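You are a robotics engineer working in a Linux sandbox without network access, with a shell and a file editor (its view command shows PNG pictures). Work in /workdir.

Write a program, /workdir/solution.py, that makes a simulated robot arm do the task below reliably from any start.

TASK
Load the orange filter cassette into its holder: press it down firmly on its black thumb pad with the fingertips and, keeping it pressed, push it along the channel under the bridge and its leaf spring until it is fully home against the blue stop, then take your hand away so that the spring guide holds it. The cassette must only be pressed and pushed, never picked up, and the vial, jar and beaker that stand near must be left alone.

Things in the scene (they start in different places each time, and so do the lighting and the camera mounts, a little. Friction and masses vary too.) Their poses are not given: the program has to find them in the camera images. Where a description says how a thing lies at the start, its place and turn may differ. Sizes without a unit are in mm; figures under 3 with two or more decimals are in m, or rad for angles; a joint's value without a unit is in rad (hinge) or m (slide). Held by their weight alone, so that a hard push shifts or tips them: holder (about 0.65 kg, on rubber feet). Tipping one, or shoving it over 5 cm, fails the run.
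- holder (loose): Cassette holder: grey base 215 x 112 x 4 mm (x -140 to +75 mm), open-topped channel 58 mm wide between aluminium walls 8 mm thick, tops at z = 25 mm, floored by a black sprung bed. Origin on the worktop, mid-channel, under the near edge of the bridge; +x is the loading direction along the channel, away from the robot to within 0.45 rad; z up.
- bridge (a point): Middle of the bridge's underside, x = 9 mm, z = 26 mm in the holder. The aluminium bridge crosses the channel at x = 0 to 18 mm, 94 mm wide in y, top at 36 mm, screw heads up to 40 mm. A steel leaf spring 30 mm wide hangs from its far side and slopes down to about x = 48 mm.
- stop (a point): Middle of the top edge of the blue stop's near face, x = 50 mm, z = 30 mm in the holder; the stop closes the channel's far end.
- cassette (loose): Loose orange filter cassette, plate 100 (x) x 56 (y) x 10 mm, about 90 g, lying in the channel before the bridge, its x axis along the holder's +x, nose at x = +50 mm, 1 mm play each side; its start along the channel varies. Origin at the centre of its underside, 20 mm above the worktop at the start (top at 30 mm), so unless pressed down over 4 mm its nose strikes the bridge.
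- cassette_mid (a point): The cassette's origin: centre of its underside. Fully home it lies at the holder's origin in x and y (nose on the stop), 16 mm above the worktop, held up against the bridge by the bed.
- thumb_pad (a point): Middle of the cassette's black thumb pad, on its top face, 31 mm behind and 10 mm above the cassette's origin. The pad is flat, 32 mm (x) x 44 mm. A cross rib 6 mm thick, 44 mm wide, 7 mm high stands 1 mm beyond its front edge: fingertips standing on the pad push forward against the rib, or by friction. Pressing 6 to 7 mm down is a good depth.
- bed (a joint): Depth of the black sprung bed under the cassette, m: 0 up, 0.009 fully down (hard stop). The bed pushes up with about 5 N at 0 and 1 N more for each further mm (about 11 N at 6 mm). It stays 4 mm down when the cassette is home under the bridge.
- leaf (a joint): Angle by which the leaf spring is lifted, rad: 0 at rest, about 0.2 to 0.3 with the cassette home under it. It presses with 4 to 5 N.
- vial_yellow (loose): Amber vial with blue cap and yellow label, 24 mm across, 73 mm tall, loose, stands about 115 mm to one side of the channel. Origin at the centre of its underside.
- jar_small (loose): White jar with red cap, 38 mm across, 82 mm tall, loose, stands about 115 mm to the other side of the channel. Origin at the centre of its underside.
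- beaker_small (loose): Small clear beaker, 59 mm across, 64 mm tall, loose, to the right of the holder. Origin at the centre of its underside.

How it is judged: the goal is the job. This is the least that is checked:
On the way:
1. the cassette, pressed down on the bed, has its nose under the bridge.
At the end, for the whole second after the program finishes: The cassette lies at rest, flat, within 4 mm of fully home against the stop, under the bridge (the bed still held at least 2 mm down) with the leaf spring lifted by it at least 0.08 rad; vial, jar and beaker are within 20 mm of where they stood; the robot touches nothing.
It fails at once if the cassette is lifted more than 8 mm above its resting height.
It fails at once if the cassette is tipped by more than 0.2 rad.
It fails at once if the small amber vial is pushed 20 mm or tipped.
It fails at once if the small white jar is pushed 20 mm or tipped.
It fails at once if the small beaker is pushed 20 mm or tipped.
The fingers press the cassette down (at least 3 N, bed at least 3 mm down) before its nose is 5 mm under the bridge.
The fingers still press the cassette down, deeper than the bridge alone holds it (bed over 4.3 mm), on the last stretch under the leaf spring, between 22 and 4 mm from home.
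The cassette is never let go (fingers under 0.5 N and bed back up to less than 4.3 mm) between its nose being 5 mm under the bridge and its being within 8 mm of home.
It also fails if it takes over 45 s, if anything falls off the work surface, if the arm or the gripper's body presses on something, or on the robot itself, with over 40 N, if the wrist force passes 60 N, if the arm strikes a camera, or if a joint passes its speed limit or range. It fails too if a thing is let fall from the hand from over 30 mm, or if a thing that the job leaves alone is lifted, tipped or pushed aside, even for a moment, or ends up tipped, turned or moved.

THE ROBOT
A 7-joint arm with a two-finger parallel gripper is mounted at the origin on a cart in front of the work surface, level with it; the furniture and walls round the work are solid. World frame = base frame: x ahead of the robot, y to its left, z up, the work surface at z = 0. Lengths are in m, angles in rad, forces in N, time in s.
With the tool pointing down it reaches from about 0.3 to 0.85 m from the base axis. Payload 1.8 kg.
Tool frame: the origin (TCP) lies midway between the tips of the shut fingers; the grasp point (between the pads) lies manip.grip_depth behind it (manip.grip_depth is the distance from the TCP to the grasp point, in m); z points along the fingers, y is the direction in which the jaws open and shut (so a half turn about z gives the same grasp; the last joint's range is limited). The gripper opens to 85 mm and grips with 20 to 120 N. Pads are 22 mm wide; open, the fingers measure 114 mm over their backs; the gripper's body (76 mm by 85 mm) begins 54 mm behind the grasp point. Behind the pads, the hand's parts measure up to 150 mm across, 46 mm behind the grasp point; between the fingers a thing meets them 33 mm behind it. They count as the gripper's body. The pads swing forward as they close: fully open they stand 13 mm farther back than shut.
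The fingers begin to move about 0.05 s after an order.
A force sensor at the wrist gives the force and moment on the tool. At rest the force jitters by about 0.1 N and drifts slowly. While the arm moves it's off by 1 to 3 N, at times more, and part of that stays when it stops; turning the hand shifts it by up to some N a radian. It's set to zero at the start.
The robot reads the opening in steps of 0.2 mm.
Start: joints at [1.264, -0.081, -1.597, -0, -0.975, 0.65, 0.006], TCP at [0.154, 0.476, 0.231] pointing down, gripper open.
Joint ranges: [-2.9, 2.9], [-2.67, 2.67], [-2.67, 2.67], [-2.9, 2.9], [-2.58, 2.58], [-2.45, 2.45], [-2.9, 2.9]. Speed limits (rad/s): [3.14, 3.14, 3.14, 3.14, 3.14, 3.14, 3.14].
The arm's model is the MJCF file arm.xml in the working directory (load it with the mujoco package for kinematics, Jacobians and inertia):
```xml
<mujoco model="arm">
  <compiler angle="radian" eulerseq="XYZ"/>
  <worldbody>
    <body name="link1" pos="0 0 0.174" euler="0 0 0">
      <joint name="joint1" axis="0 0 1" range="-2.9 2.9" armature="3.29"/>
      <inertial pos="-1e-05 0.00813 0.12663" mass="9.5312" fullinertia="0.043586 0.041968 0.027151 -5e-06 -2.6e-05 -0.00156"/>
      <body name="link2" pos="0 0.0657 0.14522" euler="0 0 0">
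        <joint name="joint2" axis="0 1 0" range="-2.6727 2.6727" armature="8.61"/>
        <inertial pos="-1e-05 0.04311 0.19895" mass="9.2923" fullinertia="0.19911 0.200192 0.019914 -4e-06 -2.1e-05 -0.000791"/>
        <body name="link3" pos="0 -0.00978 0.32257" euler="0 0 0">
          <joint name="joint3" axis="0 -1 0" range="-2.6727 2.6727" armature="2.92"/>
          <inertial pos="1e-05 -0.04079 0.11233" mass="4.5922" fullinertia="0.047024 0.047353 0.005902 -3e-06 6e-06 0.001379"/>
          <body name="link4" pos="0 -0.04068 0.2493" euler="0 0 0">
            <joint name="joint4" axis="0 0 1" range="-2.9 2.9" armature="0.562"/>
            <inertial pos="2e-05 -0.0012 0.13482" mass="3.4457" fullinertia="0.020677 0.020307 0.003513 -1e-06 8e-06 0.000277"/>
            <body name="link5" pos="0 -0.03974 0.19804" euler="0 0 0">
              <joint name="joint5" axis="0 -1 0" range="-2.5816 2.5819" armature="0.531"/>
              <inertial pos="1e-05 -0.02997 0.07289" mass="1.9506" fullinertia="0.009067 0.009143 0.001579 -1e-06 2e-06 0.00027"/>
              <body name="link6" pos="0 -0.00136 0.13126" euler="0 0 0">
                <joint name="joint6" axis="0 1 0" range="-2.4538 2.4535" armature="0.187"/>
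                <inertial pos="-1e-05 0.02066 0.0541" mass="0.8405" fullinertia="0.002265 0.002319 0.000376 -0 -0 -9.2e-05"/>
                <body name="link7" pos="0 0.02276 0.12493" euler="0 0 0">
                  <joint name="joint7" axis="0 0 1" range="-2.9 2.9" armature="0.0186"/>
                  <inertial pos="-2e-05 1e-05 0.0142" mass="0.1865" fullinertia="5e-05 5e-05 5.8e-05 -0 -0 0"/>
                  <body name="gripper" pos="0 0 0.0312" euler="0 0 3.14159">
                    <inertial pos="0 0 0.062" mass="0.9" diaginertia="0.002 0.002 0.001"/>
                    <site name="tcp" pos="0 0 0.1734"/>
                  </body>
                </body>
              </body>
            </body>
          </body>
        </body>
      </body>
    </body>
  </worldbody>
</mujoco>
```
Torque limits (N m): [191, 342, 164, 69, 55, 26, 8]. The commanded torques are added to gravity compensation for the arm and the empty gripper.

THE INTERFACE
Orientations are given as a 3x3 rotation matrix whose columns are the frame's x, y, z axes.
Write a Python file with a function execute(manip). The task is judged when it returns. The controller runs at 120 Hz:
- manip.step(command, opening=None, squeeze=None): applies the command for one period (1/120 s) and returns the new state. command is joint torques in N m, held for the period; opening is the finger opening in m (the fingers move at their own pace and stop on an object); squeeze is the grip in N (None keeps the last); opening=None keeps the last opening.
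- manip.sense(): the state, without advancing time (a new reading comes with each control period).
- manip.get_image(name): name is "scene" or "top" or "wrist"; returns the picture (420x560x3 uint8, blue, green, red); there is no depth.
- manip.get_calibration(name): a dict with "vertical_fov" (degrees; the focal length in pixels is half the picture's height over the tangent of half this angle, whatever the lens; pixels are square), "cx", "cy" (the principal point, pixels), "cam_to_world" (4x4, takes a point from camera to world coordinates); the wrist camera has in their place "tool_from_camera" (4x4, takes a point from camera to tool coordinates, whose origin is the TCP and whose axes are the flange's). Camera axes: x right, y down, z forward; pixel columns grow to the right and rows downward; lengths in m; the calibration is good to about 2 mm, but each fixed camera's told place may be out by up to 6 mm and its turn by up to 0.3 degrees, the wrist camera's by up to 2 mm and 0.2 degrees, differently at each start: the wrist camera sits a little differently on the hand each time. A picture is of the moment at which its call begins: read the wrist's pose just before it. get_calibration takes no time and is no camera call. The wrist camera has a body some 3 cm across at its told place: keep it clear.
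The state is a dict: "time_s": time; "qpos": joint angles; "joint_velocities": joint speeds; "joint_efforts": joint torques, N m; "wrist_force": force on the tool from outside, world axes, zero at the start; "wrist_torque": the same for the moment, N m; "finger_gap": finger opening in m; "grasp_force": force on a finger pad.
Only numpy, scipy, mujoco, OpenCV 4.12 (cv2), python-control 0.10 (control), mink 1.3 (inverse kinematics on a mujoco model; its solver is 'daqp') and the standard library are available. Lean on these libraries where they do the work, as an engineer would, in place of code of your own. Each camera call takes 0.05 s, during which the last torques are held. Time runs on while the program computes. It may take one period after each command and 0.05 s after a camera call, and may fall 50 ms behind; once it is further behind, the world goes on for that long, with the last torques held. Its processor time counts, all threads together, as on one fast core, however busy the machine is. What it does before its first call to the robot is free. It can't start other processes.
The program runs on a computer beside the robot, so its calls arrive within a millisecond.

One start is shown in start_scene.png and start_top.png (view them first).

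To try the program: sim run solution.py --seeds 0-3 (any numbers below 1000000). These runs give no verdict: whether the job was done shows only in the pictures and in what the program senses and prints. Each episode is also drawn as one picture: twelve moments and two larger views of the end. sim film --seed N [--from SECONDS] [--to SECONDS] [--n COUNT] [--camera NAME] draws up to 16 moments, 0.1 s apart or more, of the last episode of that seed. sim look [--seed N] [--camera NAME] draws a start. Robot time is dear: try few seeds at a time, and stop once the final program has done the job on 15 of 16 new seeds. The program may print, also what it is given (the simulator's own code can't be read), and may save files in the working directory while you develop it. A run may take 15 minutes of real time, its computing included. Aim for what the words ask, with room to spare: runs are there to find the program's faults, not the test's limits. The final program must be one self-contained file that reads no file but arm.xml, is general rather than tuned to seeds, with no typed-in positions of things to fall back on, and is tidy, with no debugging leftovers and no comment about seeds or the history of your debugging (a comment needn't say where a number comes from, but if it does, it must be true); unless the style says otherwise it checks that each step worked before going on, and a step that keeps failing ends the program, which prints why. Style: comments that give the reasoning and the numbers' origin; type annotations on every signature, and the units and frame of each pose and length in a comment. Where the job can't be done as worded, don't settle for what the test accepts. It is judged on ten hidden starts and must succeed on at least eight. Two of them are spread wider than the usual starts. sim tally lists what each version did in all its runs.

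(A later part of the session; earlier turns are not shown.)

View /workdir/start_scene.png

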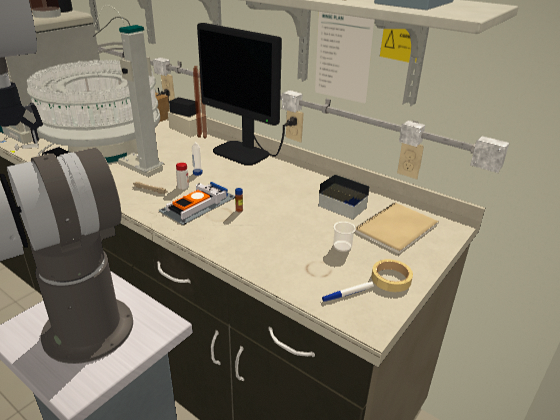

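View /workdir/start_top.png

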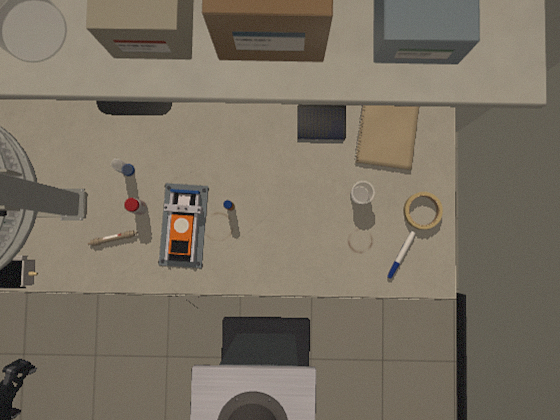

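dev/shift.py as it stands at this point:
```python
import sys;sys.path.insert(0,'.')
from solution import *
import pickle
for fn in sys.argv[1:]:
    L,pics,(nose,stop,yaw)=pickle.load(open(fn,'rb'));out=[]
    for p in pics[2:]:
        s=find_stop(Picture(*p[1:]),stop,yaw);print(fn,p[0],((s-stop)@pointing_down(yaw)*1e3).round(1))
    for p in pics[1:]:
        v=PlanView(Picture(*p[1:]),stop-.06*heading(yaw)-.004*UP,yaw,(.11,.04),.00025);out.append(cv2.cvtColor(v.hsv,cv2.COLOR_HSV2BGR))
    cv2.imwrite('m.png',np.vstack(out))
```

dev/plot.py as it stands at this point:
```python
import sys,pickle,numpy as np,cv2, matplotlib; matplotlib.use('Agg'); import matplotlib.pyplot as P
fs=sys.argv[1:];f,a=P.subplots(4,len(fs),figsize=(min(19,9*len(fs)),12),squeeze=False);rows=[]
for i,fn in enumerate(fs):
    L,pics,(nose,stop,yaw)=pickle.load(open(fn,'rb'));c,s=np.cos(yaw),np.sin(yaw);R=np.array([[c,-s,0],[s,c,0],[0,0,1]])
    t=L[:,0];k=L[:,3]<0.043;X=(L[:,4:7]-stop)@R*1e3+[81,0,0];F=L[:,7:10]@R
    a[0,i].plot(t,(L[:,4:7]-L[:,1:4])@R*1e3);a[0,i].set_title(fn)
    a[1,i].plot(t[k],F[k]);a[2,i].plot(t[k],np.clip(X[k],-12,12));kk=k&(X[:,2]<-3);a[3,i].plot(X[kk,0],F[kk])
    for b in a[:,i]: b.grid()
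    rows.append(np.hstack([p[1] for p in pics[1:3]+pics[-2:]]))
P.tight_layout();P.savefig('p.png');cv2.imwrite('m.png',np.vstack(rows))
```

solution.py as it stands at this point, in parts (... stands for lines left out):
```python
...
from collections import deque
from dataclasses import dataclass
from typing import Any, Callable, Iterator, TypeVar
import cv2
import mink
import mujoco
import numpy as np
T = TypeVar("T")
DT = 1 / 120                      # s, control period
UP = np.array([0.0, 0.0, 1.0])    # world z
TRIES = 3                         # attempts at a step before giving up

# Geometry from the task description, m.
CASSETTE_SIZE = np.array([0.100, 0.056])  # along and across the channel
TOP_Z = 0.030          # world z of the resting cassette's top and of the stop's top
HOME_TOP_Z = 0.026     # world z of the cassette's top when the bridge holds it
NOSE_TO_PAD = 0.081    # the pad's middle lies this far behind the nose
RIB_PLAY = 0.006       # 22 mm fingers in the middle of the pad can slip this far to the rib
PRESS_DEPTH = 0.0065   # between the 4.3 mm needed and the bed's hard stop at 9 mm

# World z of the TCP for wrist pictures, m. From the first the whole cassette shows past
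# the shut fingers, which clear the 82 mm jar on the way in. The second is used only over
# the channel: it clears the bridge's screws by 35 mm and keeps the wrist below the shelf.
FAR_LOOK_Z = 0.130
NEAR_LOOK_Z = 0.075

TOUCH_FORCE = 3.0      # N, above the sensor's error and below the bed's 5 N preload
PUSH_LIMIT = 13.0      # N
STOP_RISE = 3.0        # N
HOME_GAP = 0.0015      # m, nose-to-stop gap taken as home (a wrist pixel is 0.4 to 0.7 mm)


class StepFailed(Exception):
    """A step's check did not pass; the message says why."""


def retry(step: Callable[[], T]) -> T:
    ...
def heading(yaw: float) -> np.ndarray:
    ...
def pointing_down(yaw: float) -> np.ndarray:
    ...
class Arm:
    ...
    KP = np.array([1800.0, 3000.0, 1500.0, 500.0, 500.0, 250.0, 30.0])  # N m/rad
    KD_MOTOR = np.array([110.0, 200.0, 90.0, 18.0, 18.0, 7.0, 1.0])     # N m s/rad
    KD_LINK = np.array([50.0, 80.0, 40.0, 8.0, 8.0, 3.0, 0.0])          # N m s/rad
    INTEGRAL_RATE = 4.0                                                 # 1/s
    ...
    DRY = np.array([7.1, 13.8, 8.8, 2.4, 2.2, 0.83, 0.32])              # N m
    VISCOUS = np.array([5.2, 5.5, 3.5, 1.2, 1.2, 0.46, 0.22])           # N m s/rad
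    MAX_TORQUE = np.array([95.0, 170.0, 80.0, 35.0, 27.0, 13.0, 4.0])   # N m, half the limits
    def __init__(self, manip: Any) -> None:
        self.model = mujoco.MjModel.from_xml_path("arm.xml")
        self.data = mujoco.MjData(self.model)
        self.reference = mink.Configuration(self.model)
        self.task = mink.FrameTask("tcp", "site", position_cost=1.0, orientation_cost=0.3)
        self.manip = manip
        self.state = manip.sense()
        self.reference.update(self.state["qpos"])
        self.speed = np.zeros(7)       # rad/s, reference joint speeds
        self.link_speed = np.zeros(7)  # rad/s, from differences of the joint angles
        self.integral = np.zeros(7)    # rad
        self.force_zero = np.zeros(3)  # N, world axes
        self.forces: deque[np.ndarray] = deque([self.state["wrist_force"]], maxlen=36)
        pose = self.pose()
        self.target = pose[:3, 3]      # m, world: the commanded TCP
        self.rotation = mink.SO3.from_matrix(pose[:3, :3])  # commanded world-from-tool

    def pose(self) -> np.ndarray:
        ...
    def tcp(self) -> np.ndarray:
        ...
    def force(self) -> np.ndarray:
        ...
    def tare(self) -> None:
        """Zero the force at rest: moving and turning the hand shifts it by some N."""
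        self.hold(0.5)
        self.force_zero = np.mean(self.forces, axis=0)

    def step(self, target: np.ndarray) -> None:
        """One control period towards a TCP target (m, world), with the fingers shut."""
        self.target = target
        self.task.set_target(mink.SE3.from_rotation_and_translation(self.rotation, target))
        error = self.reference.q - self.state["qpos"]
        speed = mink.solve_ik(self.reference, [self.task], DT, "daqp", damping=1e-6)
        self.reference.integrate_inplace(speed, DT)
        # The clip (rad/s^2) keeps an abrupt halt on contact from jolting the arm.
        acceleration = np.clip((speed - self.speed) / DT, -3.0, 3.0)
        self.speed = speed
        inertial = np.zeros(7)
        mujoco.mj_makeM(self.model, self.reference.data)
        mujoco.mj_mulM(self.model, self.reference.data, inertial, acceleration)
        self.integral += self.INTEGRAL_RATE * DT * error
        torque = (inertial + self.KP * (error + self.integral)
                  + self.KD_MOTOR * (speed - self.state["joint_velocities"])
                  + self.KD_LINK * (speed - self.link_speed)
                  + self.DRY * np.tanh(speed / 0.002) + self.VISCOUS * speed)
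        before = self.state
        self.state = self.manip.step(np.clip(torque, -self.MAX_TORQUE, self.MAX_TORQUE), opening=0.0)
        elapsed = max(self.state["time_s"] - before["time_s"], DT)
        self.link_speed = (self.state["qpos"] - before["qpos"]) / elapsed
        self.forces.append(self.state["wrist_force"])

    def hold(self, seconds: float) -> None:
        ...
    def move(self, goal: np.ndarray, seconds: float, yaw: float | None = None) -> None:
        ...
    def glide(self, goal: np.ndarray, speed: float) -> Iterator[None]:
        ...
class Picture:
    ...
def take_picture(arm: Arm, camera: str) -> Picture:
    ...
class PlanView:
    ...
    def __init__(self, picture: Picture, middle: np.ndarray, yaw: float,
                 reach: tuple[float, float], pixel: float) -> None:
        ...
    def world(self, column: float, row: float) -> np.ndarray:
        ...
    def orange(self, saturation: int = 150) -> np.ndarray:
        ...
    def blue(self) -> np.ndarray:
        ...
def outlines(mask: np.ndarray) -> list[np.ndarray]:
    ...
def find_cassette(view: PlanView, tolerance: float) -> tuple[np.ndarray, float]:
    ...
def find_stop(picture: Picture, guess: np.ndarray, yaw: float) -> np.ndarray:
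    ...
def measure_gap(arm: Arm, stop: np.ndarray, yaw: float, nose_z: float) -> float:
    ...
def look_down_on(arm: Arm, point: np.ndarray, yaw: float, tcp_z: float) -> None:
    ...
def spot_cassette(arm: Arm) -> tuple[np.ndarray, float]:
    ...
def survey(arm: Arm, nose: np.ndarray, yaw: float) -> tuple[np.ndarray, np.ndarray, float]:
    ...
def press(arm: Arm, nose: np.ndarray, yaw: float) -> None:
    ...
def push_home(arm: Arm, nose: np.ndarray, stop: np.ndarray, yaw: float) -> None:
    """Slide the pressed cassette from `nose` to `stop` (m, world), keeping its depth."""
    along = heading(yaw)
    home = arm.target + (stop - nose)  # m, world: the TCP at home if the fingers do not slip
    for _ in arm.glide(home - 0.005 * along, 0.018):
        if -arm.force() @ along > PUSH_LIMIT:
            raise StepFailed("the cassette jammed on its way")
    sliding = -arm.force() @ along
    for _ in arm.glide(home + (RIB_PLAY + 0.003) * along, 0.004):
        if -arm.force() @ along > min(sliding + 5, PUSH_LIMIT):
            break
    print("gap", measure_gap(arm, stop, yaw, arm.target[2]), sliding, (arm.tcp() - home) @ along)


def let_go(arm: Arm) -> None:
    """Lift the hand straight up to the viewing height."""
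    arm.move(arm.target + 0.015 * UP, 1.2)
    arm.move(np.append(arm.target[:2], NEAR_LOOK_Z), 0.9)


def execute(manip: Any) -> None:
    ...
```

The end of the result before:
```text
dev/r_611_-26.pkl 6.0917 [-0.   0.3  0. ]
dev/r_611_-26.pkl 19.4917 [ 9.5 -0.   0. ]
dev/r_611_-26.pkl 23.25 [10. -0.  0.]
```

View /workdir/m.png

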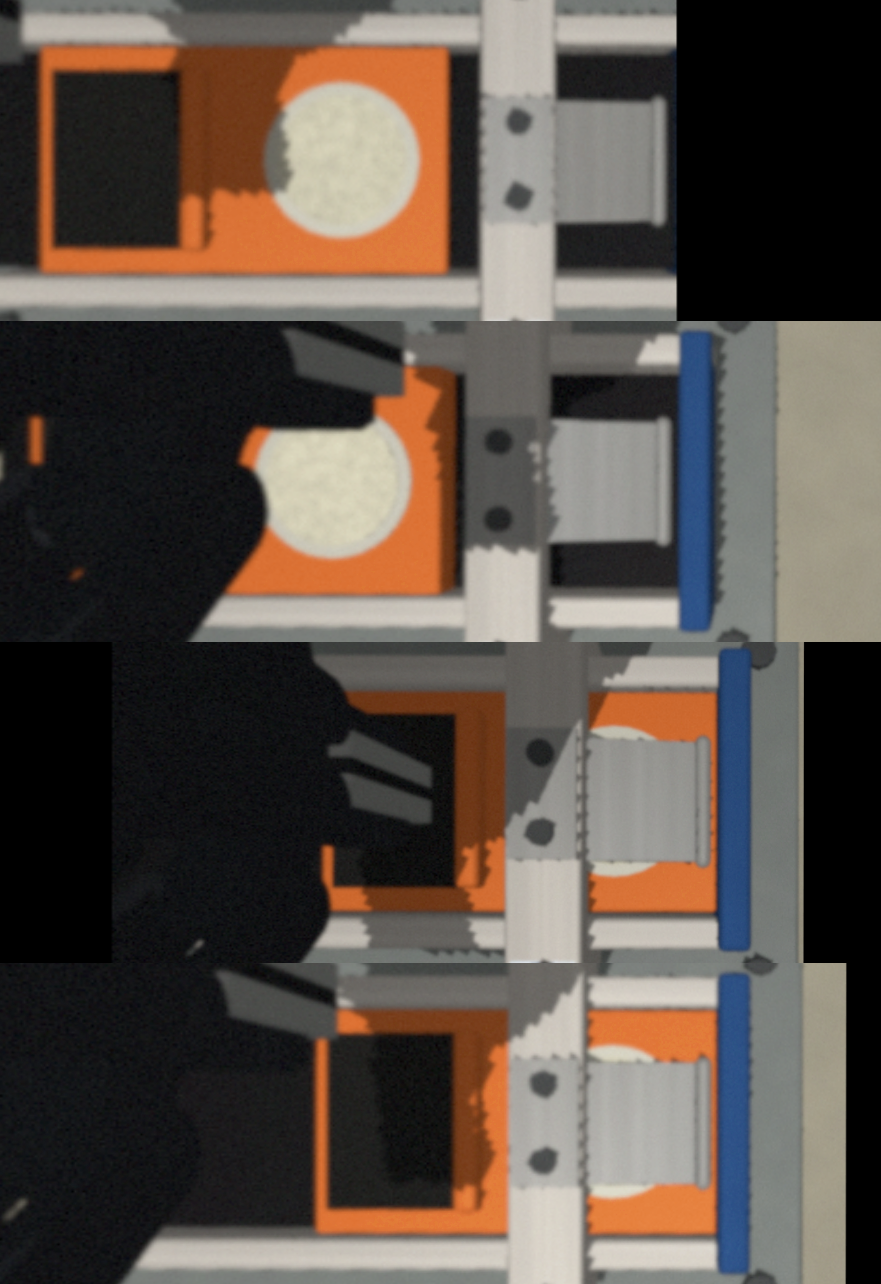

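```bash
cd /workdir; python - <<'E'
s=open('solution.py').read()
def R(a,b):
    global s
    assert a in s,a
    s=s.replace(a,b)
R('''        self.integral += self.INTEGRAL_RATE * DT * error
        torque = (inertial + self.KP''','''        # At rest dry friction holds the joints; an integral wound up against it would
        # throw the next move off by millimetres.
        if np.abs(speed).max() > 1e-4:
            self.integral += self.INTEGRAL_RATE * DT * error
        jacobian = np.zeros((3, 7))
        mujoco.mj_jacSite(self.model, self.reference.data, jacobian, None, self.model.site("tcp").id)
        bracing = -self.brace * jacobian.T @ self.force()
        torque = (inertial + bracing + self.KP''')
R('''        self.force_zero = np.zeros(3)  # N, world axes
''','''        self.force_zero = np.zeros(3)  # N, world axes
        self.brace = 0.0               # share of the sensed force that is fed forward
''')
R('''        self.force_zero = np.mean(self.forces, axis=0)
''','''        self.force_zero = np.mean(self.forces, axis=0)
        # The force can now be trusted, so the arm braces against it to keep its depth
        # as the load changes. A share under 1 keeps that loop stable on a hard contact.
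        self.brace = 0.8
''')
a=s.index('    for _ in arm.glide(home - 0.005'); b=s.index('def let_go')
s=s[:a]+'''    travel = (stop - nose) @ along - 0.006
    speed = 0.018
    for _ in range(5):
        for _ in arm.glide(arm.target + travel * along, speed):
            if -arm.force() @ along > PUSH_LIMIT:
                raise StepFailed("the cassette jammed on its way")
        gap = measure_gap(arm, stop, yaw, arm.target[2])
        print("gap", gap, (arm.tcp() - home) @ along)
        if gap < HOME_GAP:
            return
        travel, speed = gap + 0.0003, 0.008


'''+s[b:]
open('solution.py','w').write(s)
E
cat solution.py dev/tail.py > dev/logged.py; sim run dev/logged.py --seeds 1-4 | tee dev/out.txt; F=$(grep -o 'dev/r_.*pkl' dev/out.txt); python dev/shift.py $F; python dev/plot.py $F
```

View /workdir/p.png

View /workdir/m.png

```text
seed 1: ran (24.52 s)
  peaks (forces smoothed over 0.04 s; joint_speed as a share of its limit): {'wrist_N': 12.43, 'joint_speed': 0.2}
  printed:
    [0.60698094 0.136474   0.03      ] 0.40489179882792037 [0.60986969 0.13036825 0.03      ] [0.67099283 0.15656388 0.03      ] 0.40489179882792076
    gap 0.00550000000000009 -0.006193306087704959
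    gap 0.0015000000000000829 -0.0004058832373452895
    gap 0.001500000000000085 0.0026187458858700804
    gap 0.001500000000000085 0.0026437789462389087
    gap 0.0015000000000000128 0.005400275917169042
    Loaded: the nose is 1.5 mm from the stop.
    dev/r_609_130.pkl
seed 2: ran (22.16 s)
  peaks (forces smoothed over 0.04 s; joint_speed as a share of its limit): {'wrist_N': 13.93, 'joint_speed': 0.21}
  printed:
    [0.64421469 0.01478816 0.03      ] -0.3720677058919346 [0.63792086 0.01241377 0.03      ] [ 0.69548554 -0.00924541  0.03      ] -0.36534134993677964
    gap 0.004499999999999927 -0.00623084463867751
    gap 0.000999999999999964 -0.0012863371704250207
    Loaded: the nose is 1.0 mm from the stop.
    dev/r_637_12.pkl
seed 3: ran (22.87 s)
  peaks (forces smoothed over 0.04 s; joint_speed as a share of its limit): {'wrist_N': 12.75, 'joint_speed': 0.26}
  printed:
    [ 0.54722772 -0.08704019  0.03      ] 0.07677190181723104 [ 0.54738111 -0.0825151   0.03      ] [ 0.61669557 -0.07743395  0.03      ] 0.07467985466009228
    gap 0.00449999999999995 -0.005876234559588112
    gap 0.0004999999999999051 -0.0014104933432819349
    Loaded: the nose is 1.0 mm from the stop.
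    dev/r_547_-82.pkl
seed 4: ran (22.12 s)
  peaks (forces smoothed over 0.04 s; joint_speed as a share of its limit): {'wrist_N': 13.54, 'joint_speed': 0.23}
  printed:
    [0.57982937 0.00838968 0.03      ] -0.3759609810895217 [0.58564284 0.00609489 0.03      ] [ 0.64293918 -0.01625331  0.03      ] -0.373718832380428
    gap 0.005499999999999972 -0.006179934163722018
    gap 0.001000000000000011 -0.0004796273608465874
    Loaded: the nose is 1.5 mm from the stop.
    dev/r_585_6.pkl
seed 1 drawn, picture: /workdir/pics/film_9_1.png
seed 2 drawn, picture: /workdir/pics/film_9_2.png
seed 3 drawn, picture: /workdir/pics/film_9_3.png
seed 4 drawn, picture: /workdir/pics/film_9_4.png
4 run
dev/r_609_130.pkl 5.7583 [0. 0. 0.]
dev/r_609_130.pkl 15.8833 [0. 0. 0.]
dev/r_609_130.pkl 17.1417 [ 1.5 -0.   0. ]
dev/r_609_130.pkl 17.9 [4.5 0.5 0. ]
dev/r_609_130.pkl 18.6583 [4.5 0.5 0. ]
dev/r_609_130.pkl 19.4167 [7.5 0.5 0. ]
dev/r_609_130.pkl 23.175 [7.  0.2 0. ]
dev/r_637_12.pkl 6.0417 [-0.   0.3  0. ]
dev/r_637_12.pkl 15.9083 [-1.5  0.   0. ]
dev/r_637_12.pkl 17.0417 [-0.5  0.   0. ]
dev/r_637_12.pkl 20.8083 [-0.   0.3  0. ]
dev/r_547_-82.pkl 6.3333 [0.  0.3 0. ]
dev/r_547_-82.pkl 16.6167 [-1.   0.5  0. ]
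dev/r_547_-82.pkl 17.75 [-0.5  0.5  0. ]
dev/r_547_-82.pkl 21.5167 [0.5 0.3 0. ]
dev/r_585_6.pkl 5.9 [-0.   0.3  0. ]
dev/r_585_6.pkl 15.75 [-1.  -0.2  0. ]
dev/r_585_6.pkl 17.0083 [ 0.  -0.2  0. ]
dev/r_585_6.pkl 20.775 [0.5 0.2 0. ]
```

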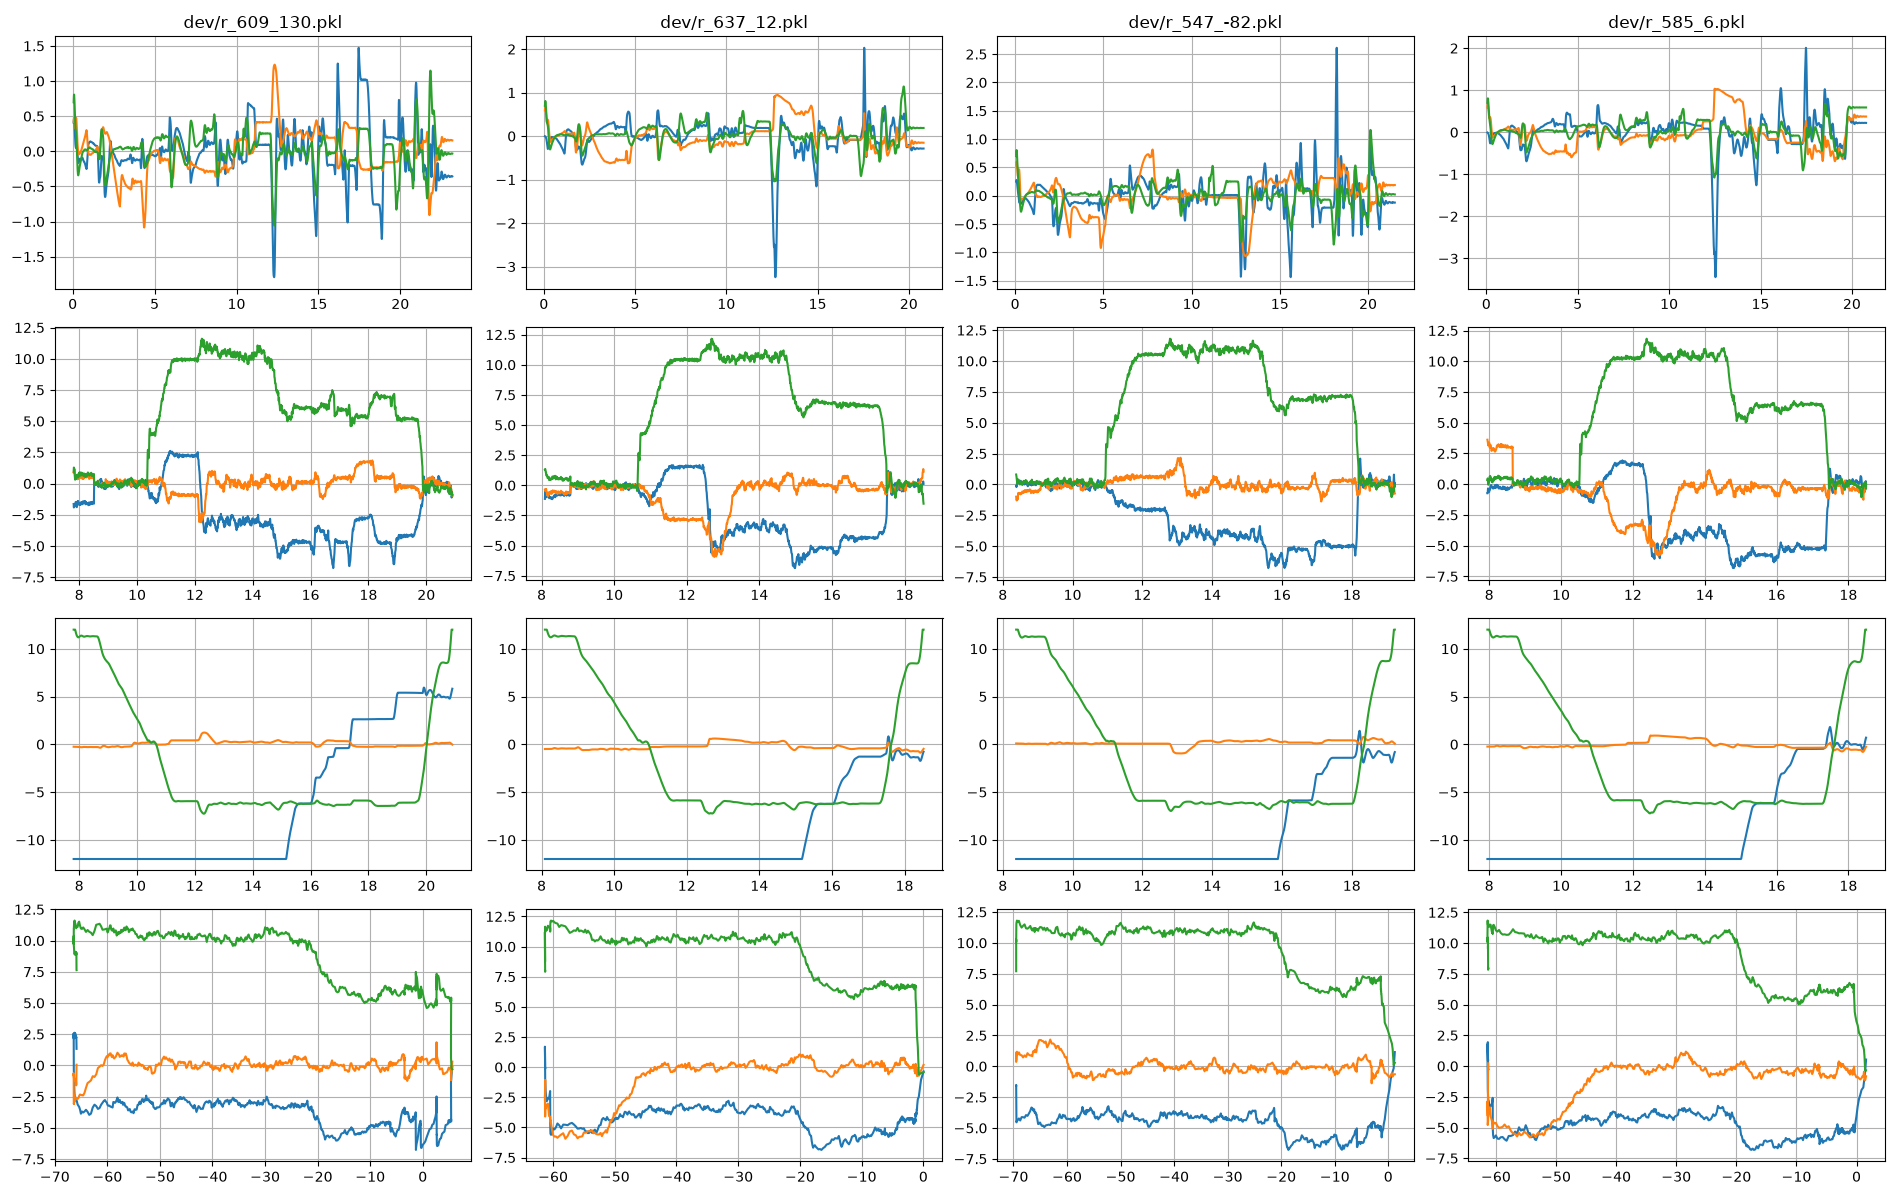

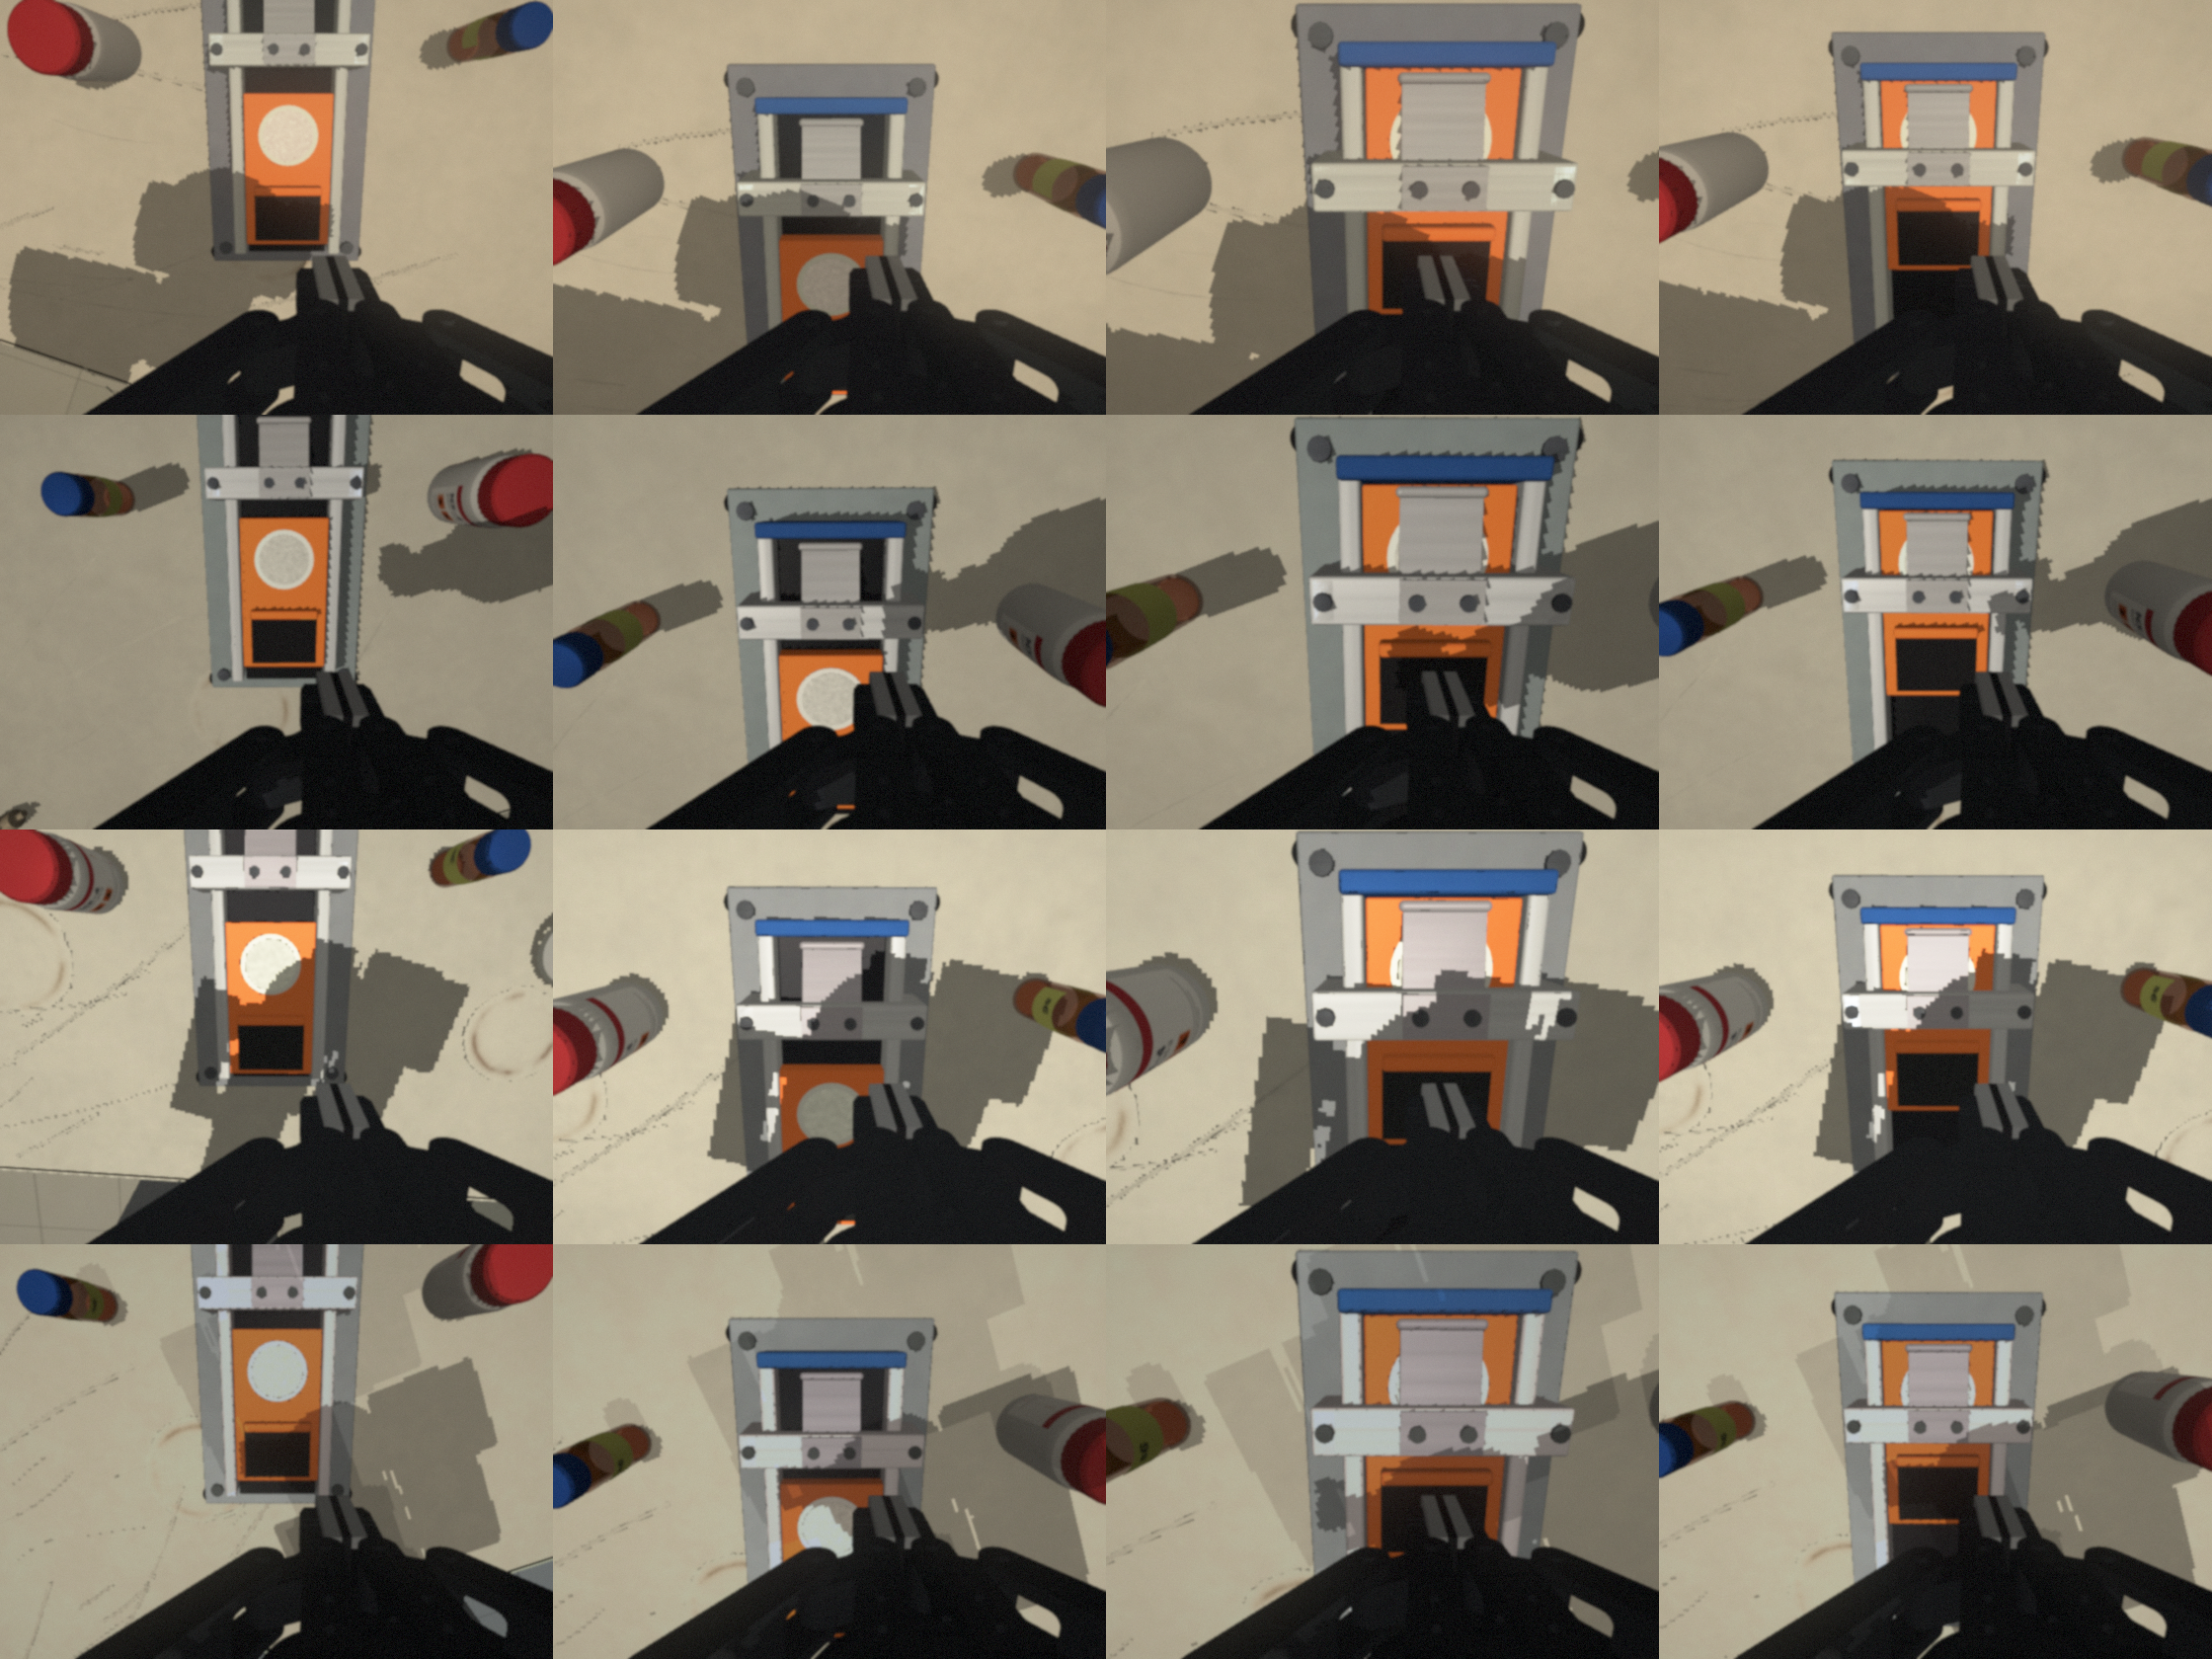

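```bash
cd /workdir; python - <<'E'
s=open('solution.py').read()
def R(a,b):
    global s
    assert a in s,a
    s=s.replace(a,b)
R('''        # At rest dry friction holds the joints; an integral wound up against it would
        # throw the next move off by millimetres.
        if np.abs(speed).max() > 1e-4:
            self.integral += self.INTEGRAL_RATE * DT * error
''','''        # Dry friction holds a resting joint, so its integral is let fade: wound up against
        # that friction, it would throw the next move off by millimetres.
        moving = np.abs(speed) > 2e-4
        self.integral += self.INTEGRAL_RATE * DT * np.where(moving, error, -0.25 * self.integral)
''')
R("np.tanh(speed / 0.002)","np.tanh(speed / 0.001)")
R("bracing = -self.brace * jacobian.T @ self.force()","bracing = -jacobian.T @ self.brace @ self.force()")
R("self.brace = 0.0               # share of the sensed force that is fed forward","self.brace = np.zeros((3, 3))  # world axes: share of the sensed force fed forward")
R('''        self.brace = 0.8
''','''        # Sideways (tool y) it stays soft, so that the channel's walls can guide the cassette.
        axes = self.rotation.as_matrix()
        self.brace = axes @ np.diag([0.6, 0.0, 0.8]) @ axes.T
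''')
R("PRESS_DEPTH = 0.0065 ","PRESS_DEPTH = 0.0068 ")
R("HOME_GAP = 0.0015 ","HOME_GAP = 0.0021 ")
R("gap + 0.0003, 0.008","gap, 0.012")
open('solution.py','w').write(s)
E
cat solution.py dev/tail.py > dev/logged.py; sim run dev/logged.py --seeds 4-9 | tee dev/out.txt; F=$(grep -o 'dev/r_.*pkl' dev/out.txt); python dev/shift.py $F; python dev/plot.py $F
```

View /workdir/p.png

```text
seed 4: ran (21.9 s)
  peaks (forces smoothed over 0.04 s; joint_speed as a share of its limit): {'wrist_N': 12.32, 'joint_speed': 0.23}
  printed:
    [0.57982937 0.00838968 0.03      ] -0.3759609810895217 [0.58564284 0.00609489 0.03      ] [ 0.64293918 -0.01625331  0.03      ] -0.373718832380428
    gap 0.00600000000000002 -0.005911104340918892
    gap 0.0009999999999999417 -0.00010847429393064148
    Loaded: the nose is 1.0 mm from the stop.
    dev/r_585_6.pkl
seed 5: ran (21.87 s)
  peaks (forces smoothed over 0.04 s; joint_speed as a share of its limit): {'wrist_N': 12.04, 'joint_speed': 0.23}
  printed:
    [0.49804347 0.04714133 0.03      ] -0.1973954973674905 [0.50010269 0.04596464 0.03      ] [0.5683511  0.03282486 0.03      ] -0.19321142136541566
    gap 0.0045000000000000725 -0.005873859312916173
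    gap 0.0010000000000000401 -0.001438190412036455
    Loaded: the nose is 1.5 mm from the stop.
    dev/r_500_45.pkl
seed 6: ran (22.22 s)
  peaks (forces smoothed over 0.04 s; joint_speed as a share of its limit): {'wrist_N': 11.96, 'joint_speed': 0.27}
  printed:
    [ 0.57730038 -0.14004624  0.03      ] -0.10827054780106238 [ 0.57666756 -0.13912633  0.03      ] [ 0.63183564 -0.14519224  0.03      ] -0.11164798562248067
    gap 0.005999999999999976 -0.006079207181479532
    gap 1.4080024573923207e-17 -0.00026310862599451606
    Loaded: the nose is 1.0 mm from the stop.
    dev/r_576_-139.pkl
seed 7: ran (22.07 s)
  peaks (forces smoothed over 0.04 s; joint_speed as a share of its limit): {'wrist_N': 12.2, 'joint_speed': 0.23}
  printed:
    [0.59118091 0.00541559 0.03      ] -0.24156562194310904 [0.58966465 0.00553169 0.03      ] [ 0.6535689  -0.01098526  0.03      ] -0.24803104909426263
    gap 0.004499999999999991 -0.005849653562865847
    gap 0.0005000000000000338 -0.0015948959488015736
    Loaded: the nose is 1.0 mm from the stop.
    dev/r_589_5.pkl
seed 8: ran (21.33 s)
  peaks (forces smoothed over 0.04 s; joint_speed as a share of its limit): {'wrist_N': 11.88, 'joint_speed': 0.23}
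  printed:
    [0.52155549 0.0809924  0.03      ] 0.2662520766284642 [0.52221667 0.08235574 0.03      ] [0.57769269 0.09748556 0.03      ] 0.2622077186043554
    gap 0.005000000000000029 -0.005715513487982702
    gap 0.0005000000000000962 -0.0009477685276575522
    Loaded: the nose is 1.0 mm from the stop.
    dev/r_522_82.pkl
seed 9: ran (22.36 s)
  peaks (forces smoothed over 0.04 s; joint_speed as a share of its limit): {'wrist_N': 12.39, 'joint_speed': 0.24}
  printed:
    [ 0.61527188 -0.06555705  0.03      ] 0.244978679261884 [ 0.60963781 -0.06908447  0.03      ] [ 0.66819148 -0.05386015  0.03      ] 0.25250422735526556
    gap 0.005499999999999994 -0.006282595577533233
    gap 0.001000000000000077 -0.001350763184837033
    Loaded: the nose is 2.0 mm from the stop.
    dev/r_609_-69.pkl
seed 4 drawn, picture: /workdir/pics/film_15_4.png
seed 5 drawn, picture: /workdir/pics/film_15_5.png
seed 6 drawn, picture: /workdir/pics/film_15_6.png
seed 7 drawn, picture: /workdir/pics/film_15_7.png
seed 8 drawn, picture: /workdir/pics/film_15_8.png
seed 9 drawn, picture: /workdir/pics/film_15_9.png
6 run
dev/r_585_6.pkl 5.9 [-0.2  0.3  0. ]
dev/r_585_6.pkl 15.7583 [-0.5 -0.3  0. ]
dev/r_585_6.pkl 16.7917 [ 0.  -0.2  0. ]
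dev/r_585_6.pkl 20.55 [-0.   0.3  0. ]
dev/r_500_45.pkl 5.55 [0. 0. 0.]
dev/r_500_45.pkl 15.85 [-1.5 -0.3  0. ]
dev/r_500_45.pkl 16.7583 [-1.  -0.3  0. ]
dev/r_500_45.pkl 20.525 [0. 0. 0.]
dev/r_576_-139.pkl 6.5583 [0. 0. 0.]
dev/r_576_-139.pkl 16.0833 [0.5 0.2 0. ]
dev/r_576_-139.pkl 17.1167 [0.5 0.2 0. ]
dev/r_576_-139.pkl 20.875 [1. 0. 0.]
dev/r_589_5.pkl 5.9583 [ 0. -0.  0.]
dev/r_589_5.pkl 16.05 [-1.  -0.3  0. ]
dev/r_589_5.pkl 16.9583 [-0.5 -0.3  0. ]
dev/r_589_5.pkl 20.725 [ 0.  -0.3  0. ]
dev/r_522_82.pkl 5.6333 [0. 0. 0.]
dev/r_522_82.pkl 15.2667 [-0.5 -0.   0. ]
dev/r_522_82.pkl 16.2167 [0. 0. 0.]
dev/r_522_82.pkl 19.9833 [0.5 0.  0. ]
dev/r_609_-69.pkl 6.4583 [-0.  0.  0.]
dev/r_609_-69.pkl 16.25 [-0.5  0.   0. ]
dev/r_609_-69.pkl 17.2417 [-0.  0.  0.]
dev/r_609_-69.pkl 21.0083 [0.5 0.  0. ]
```

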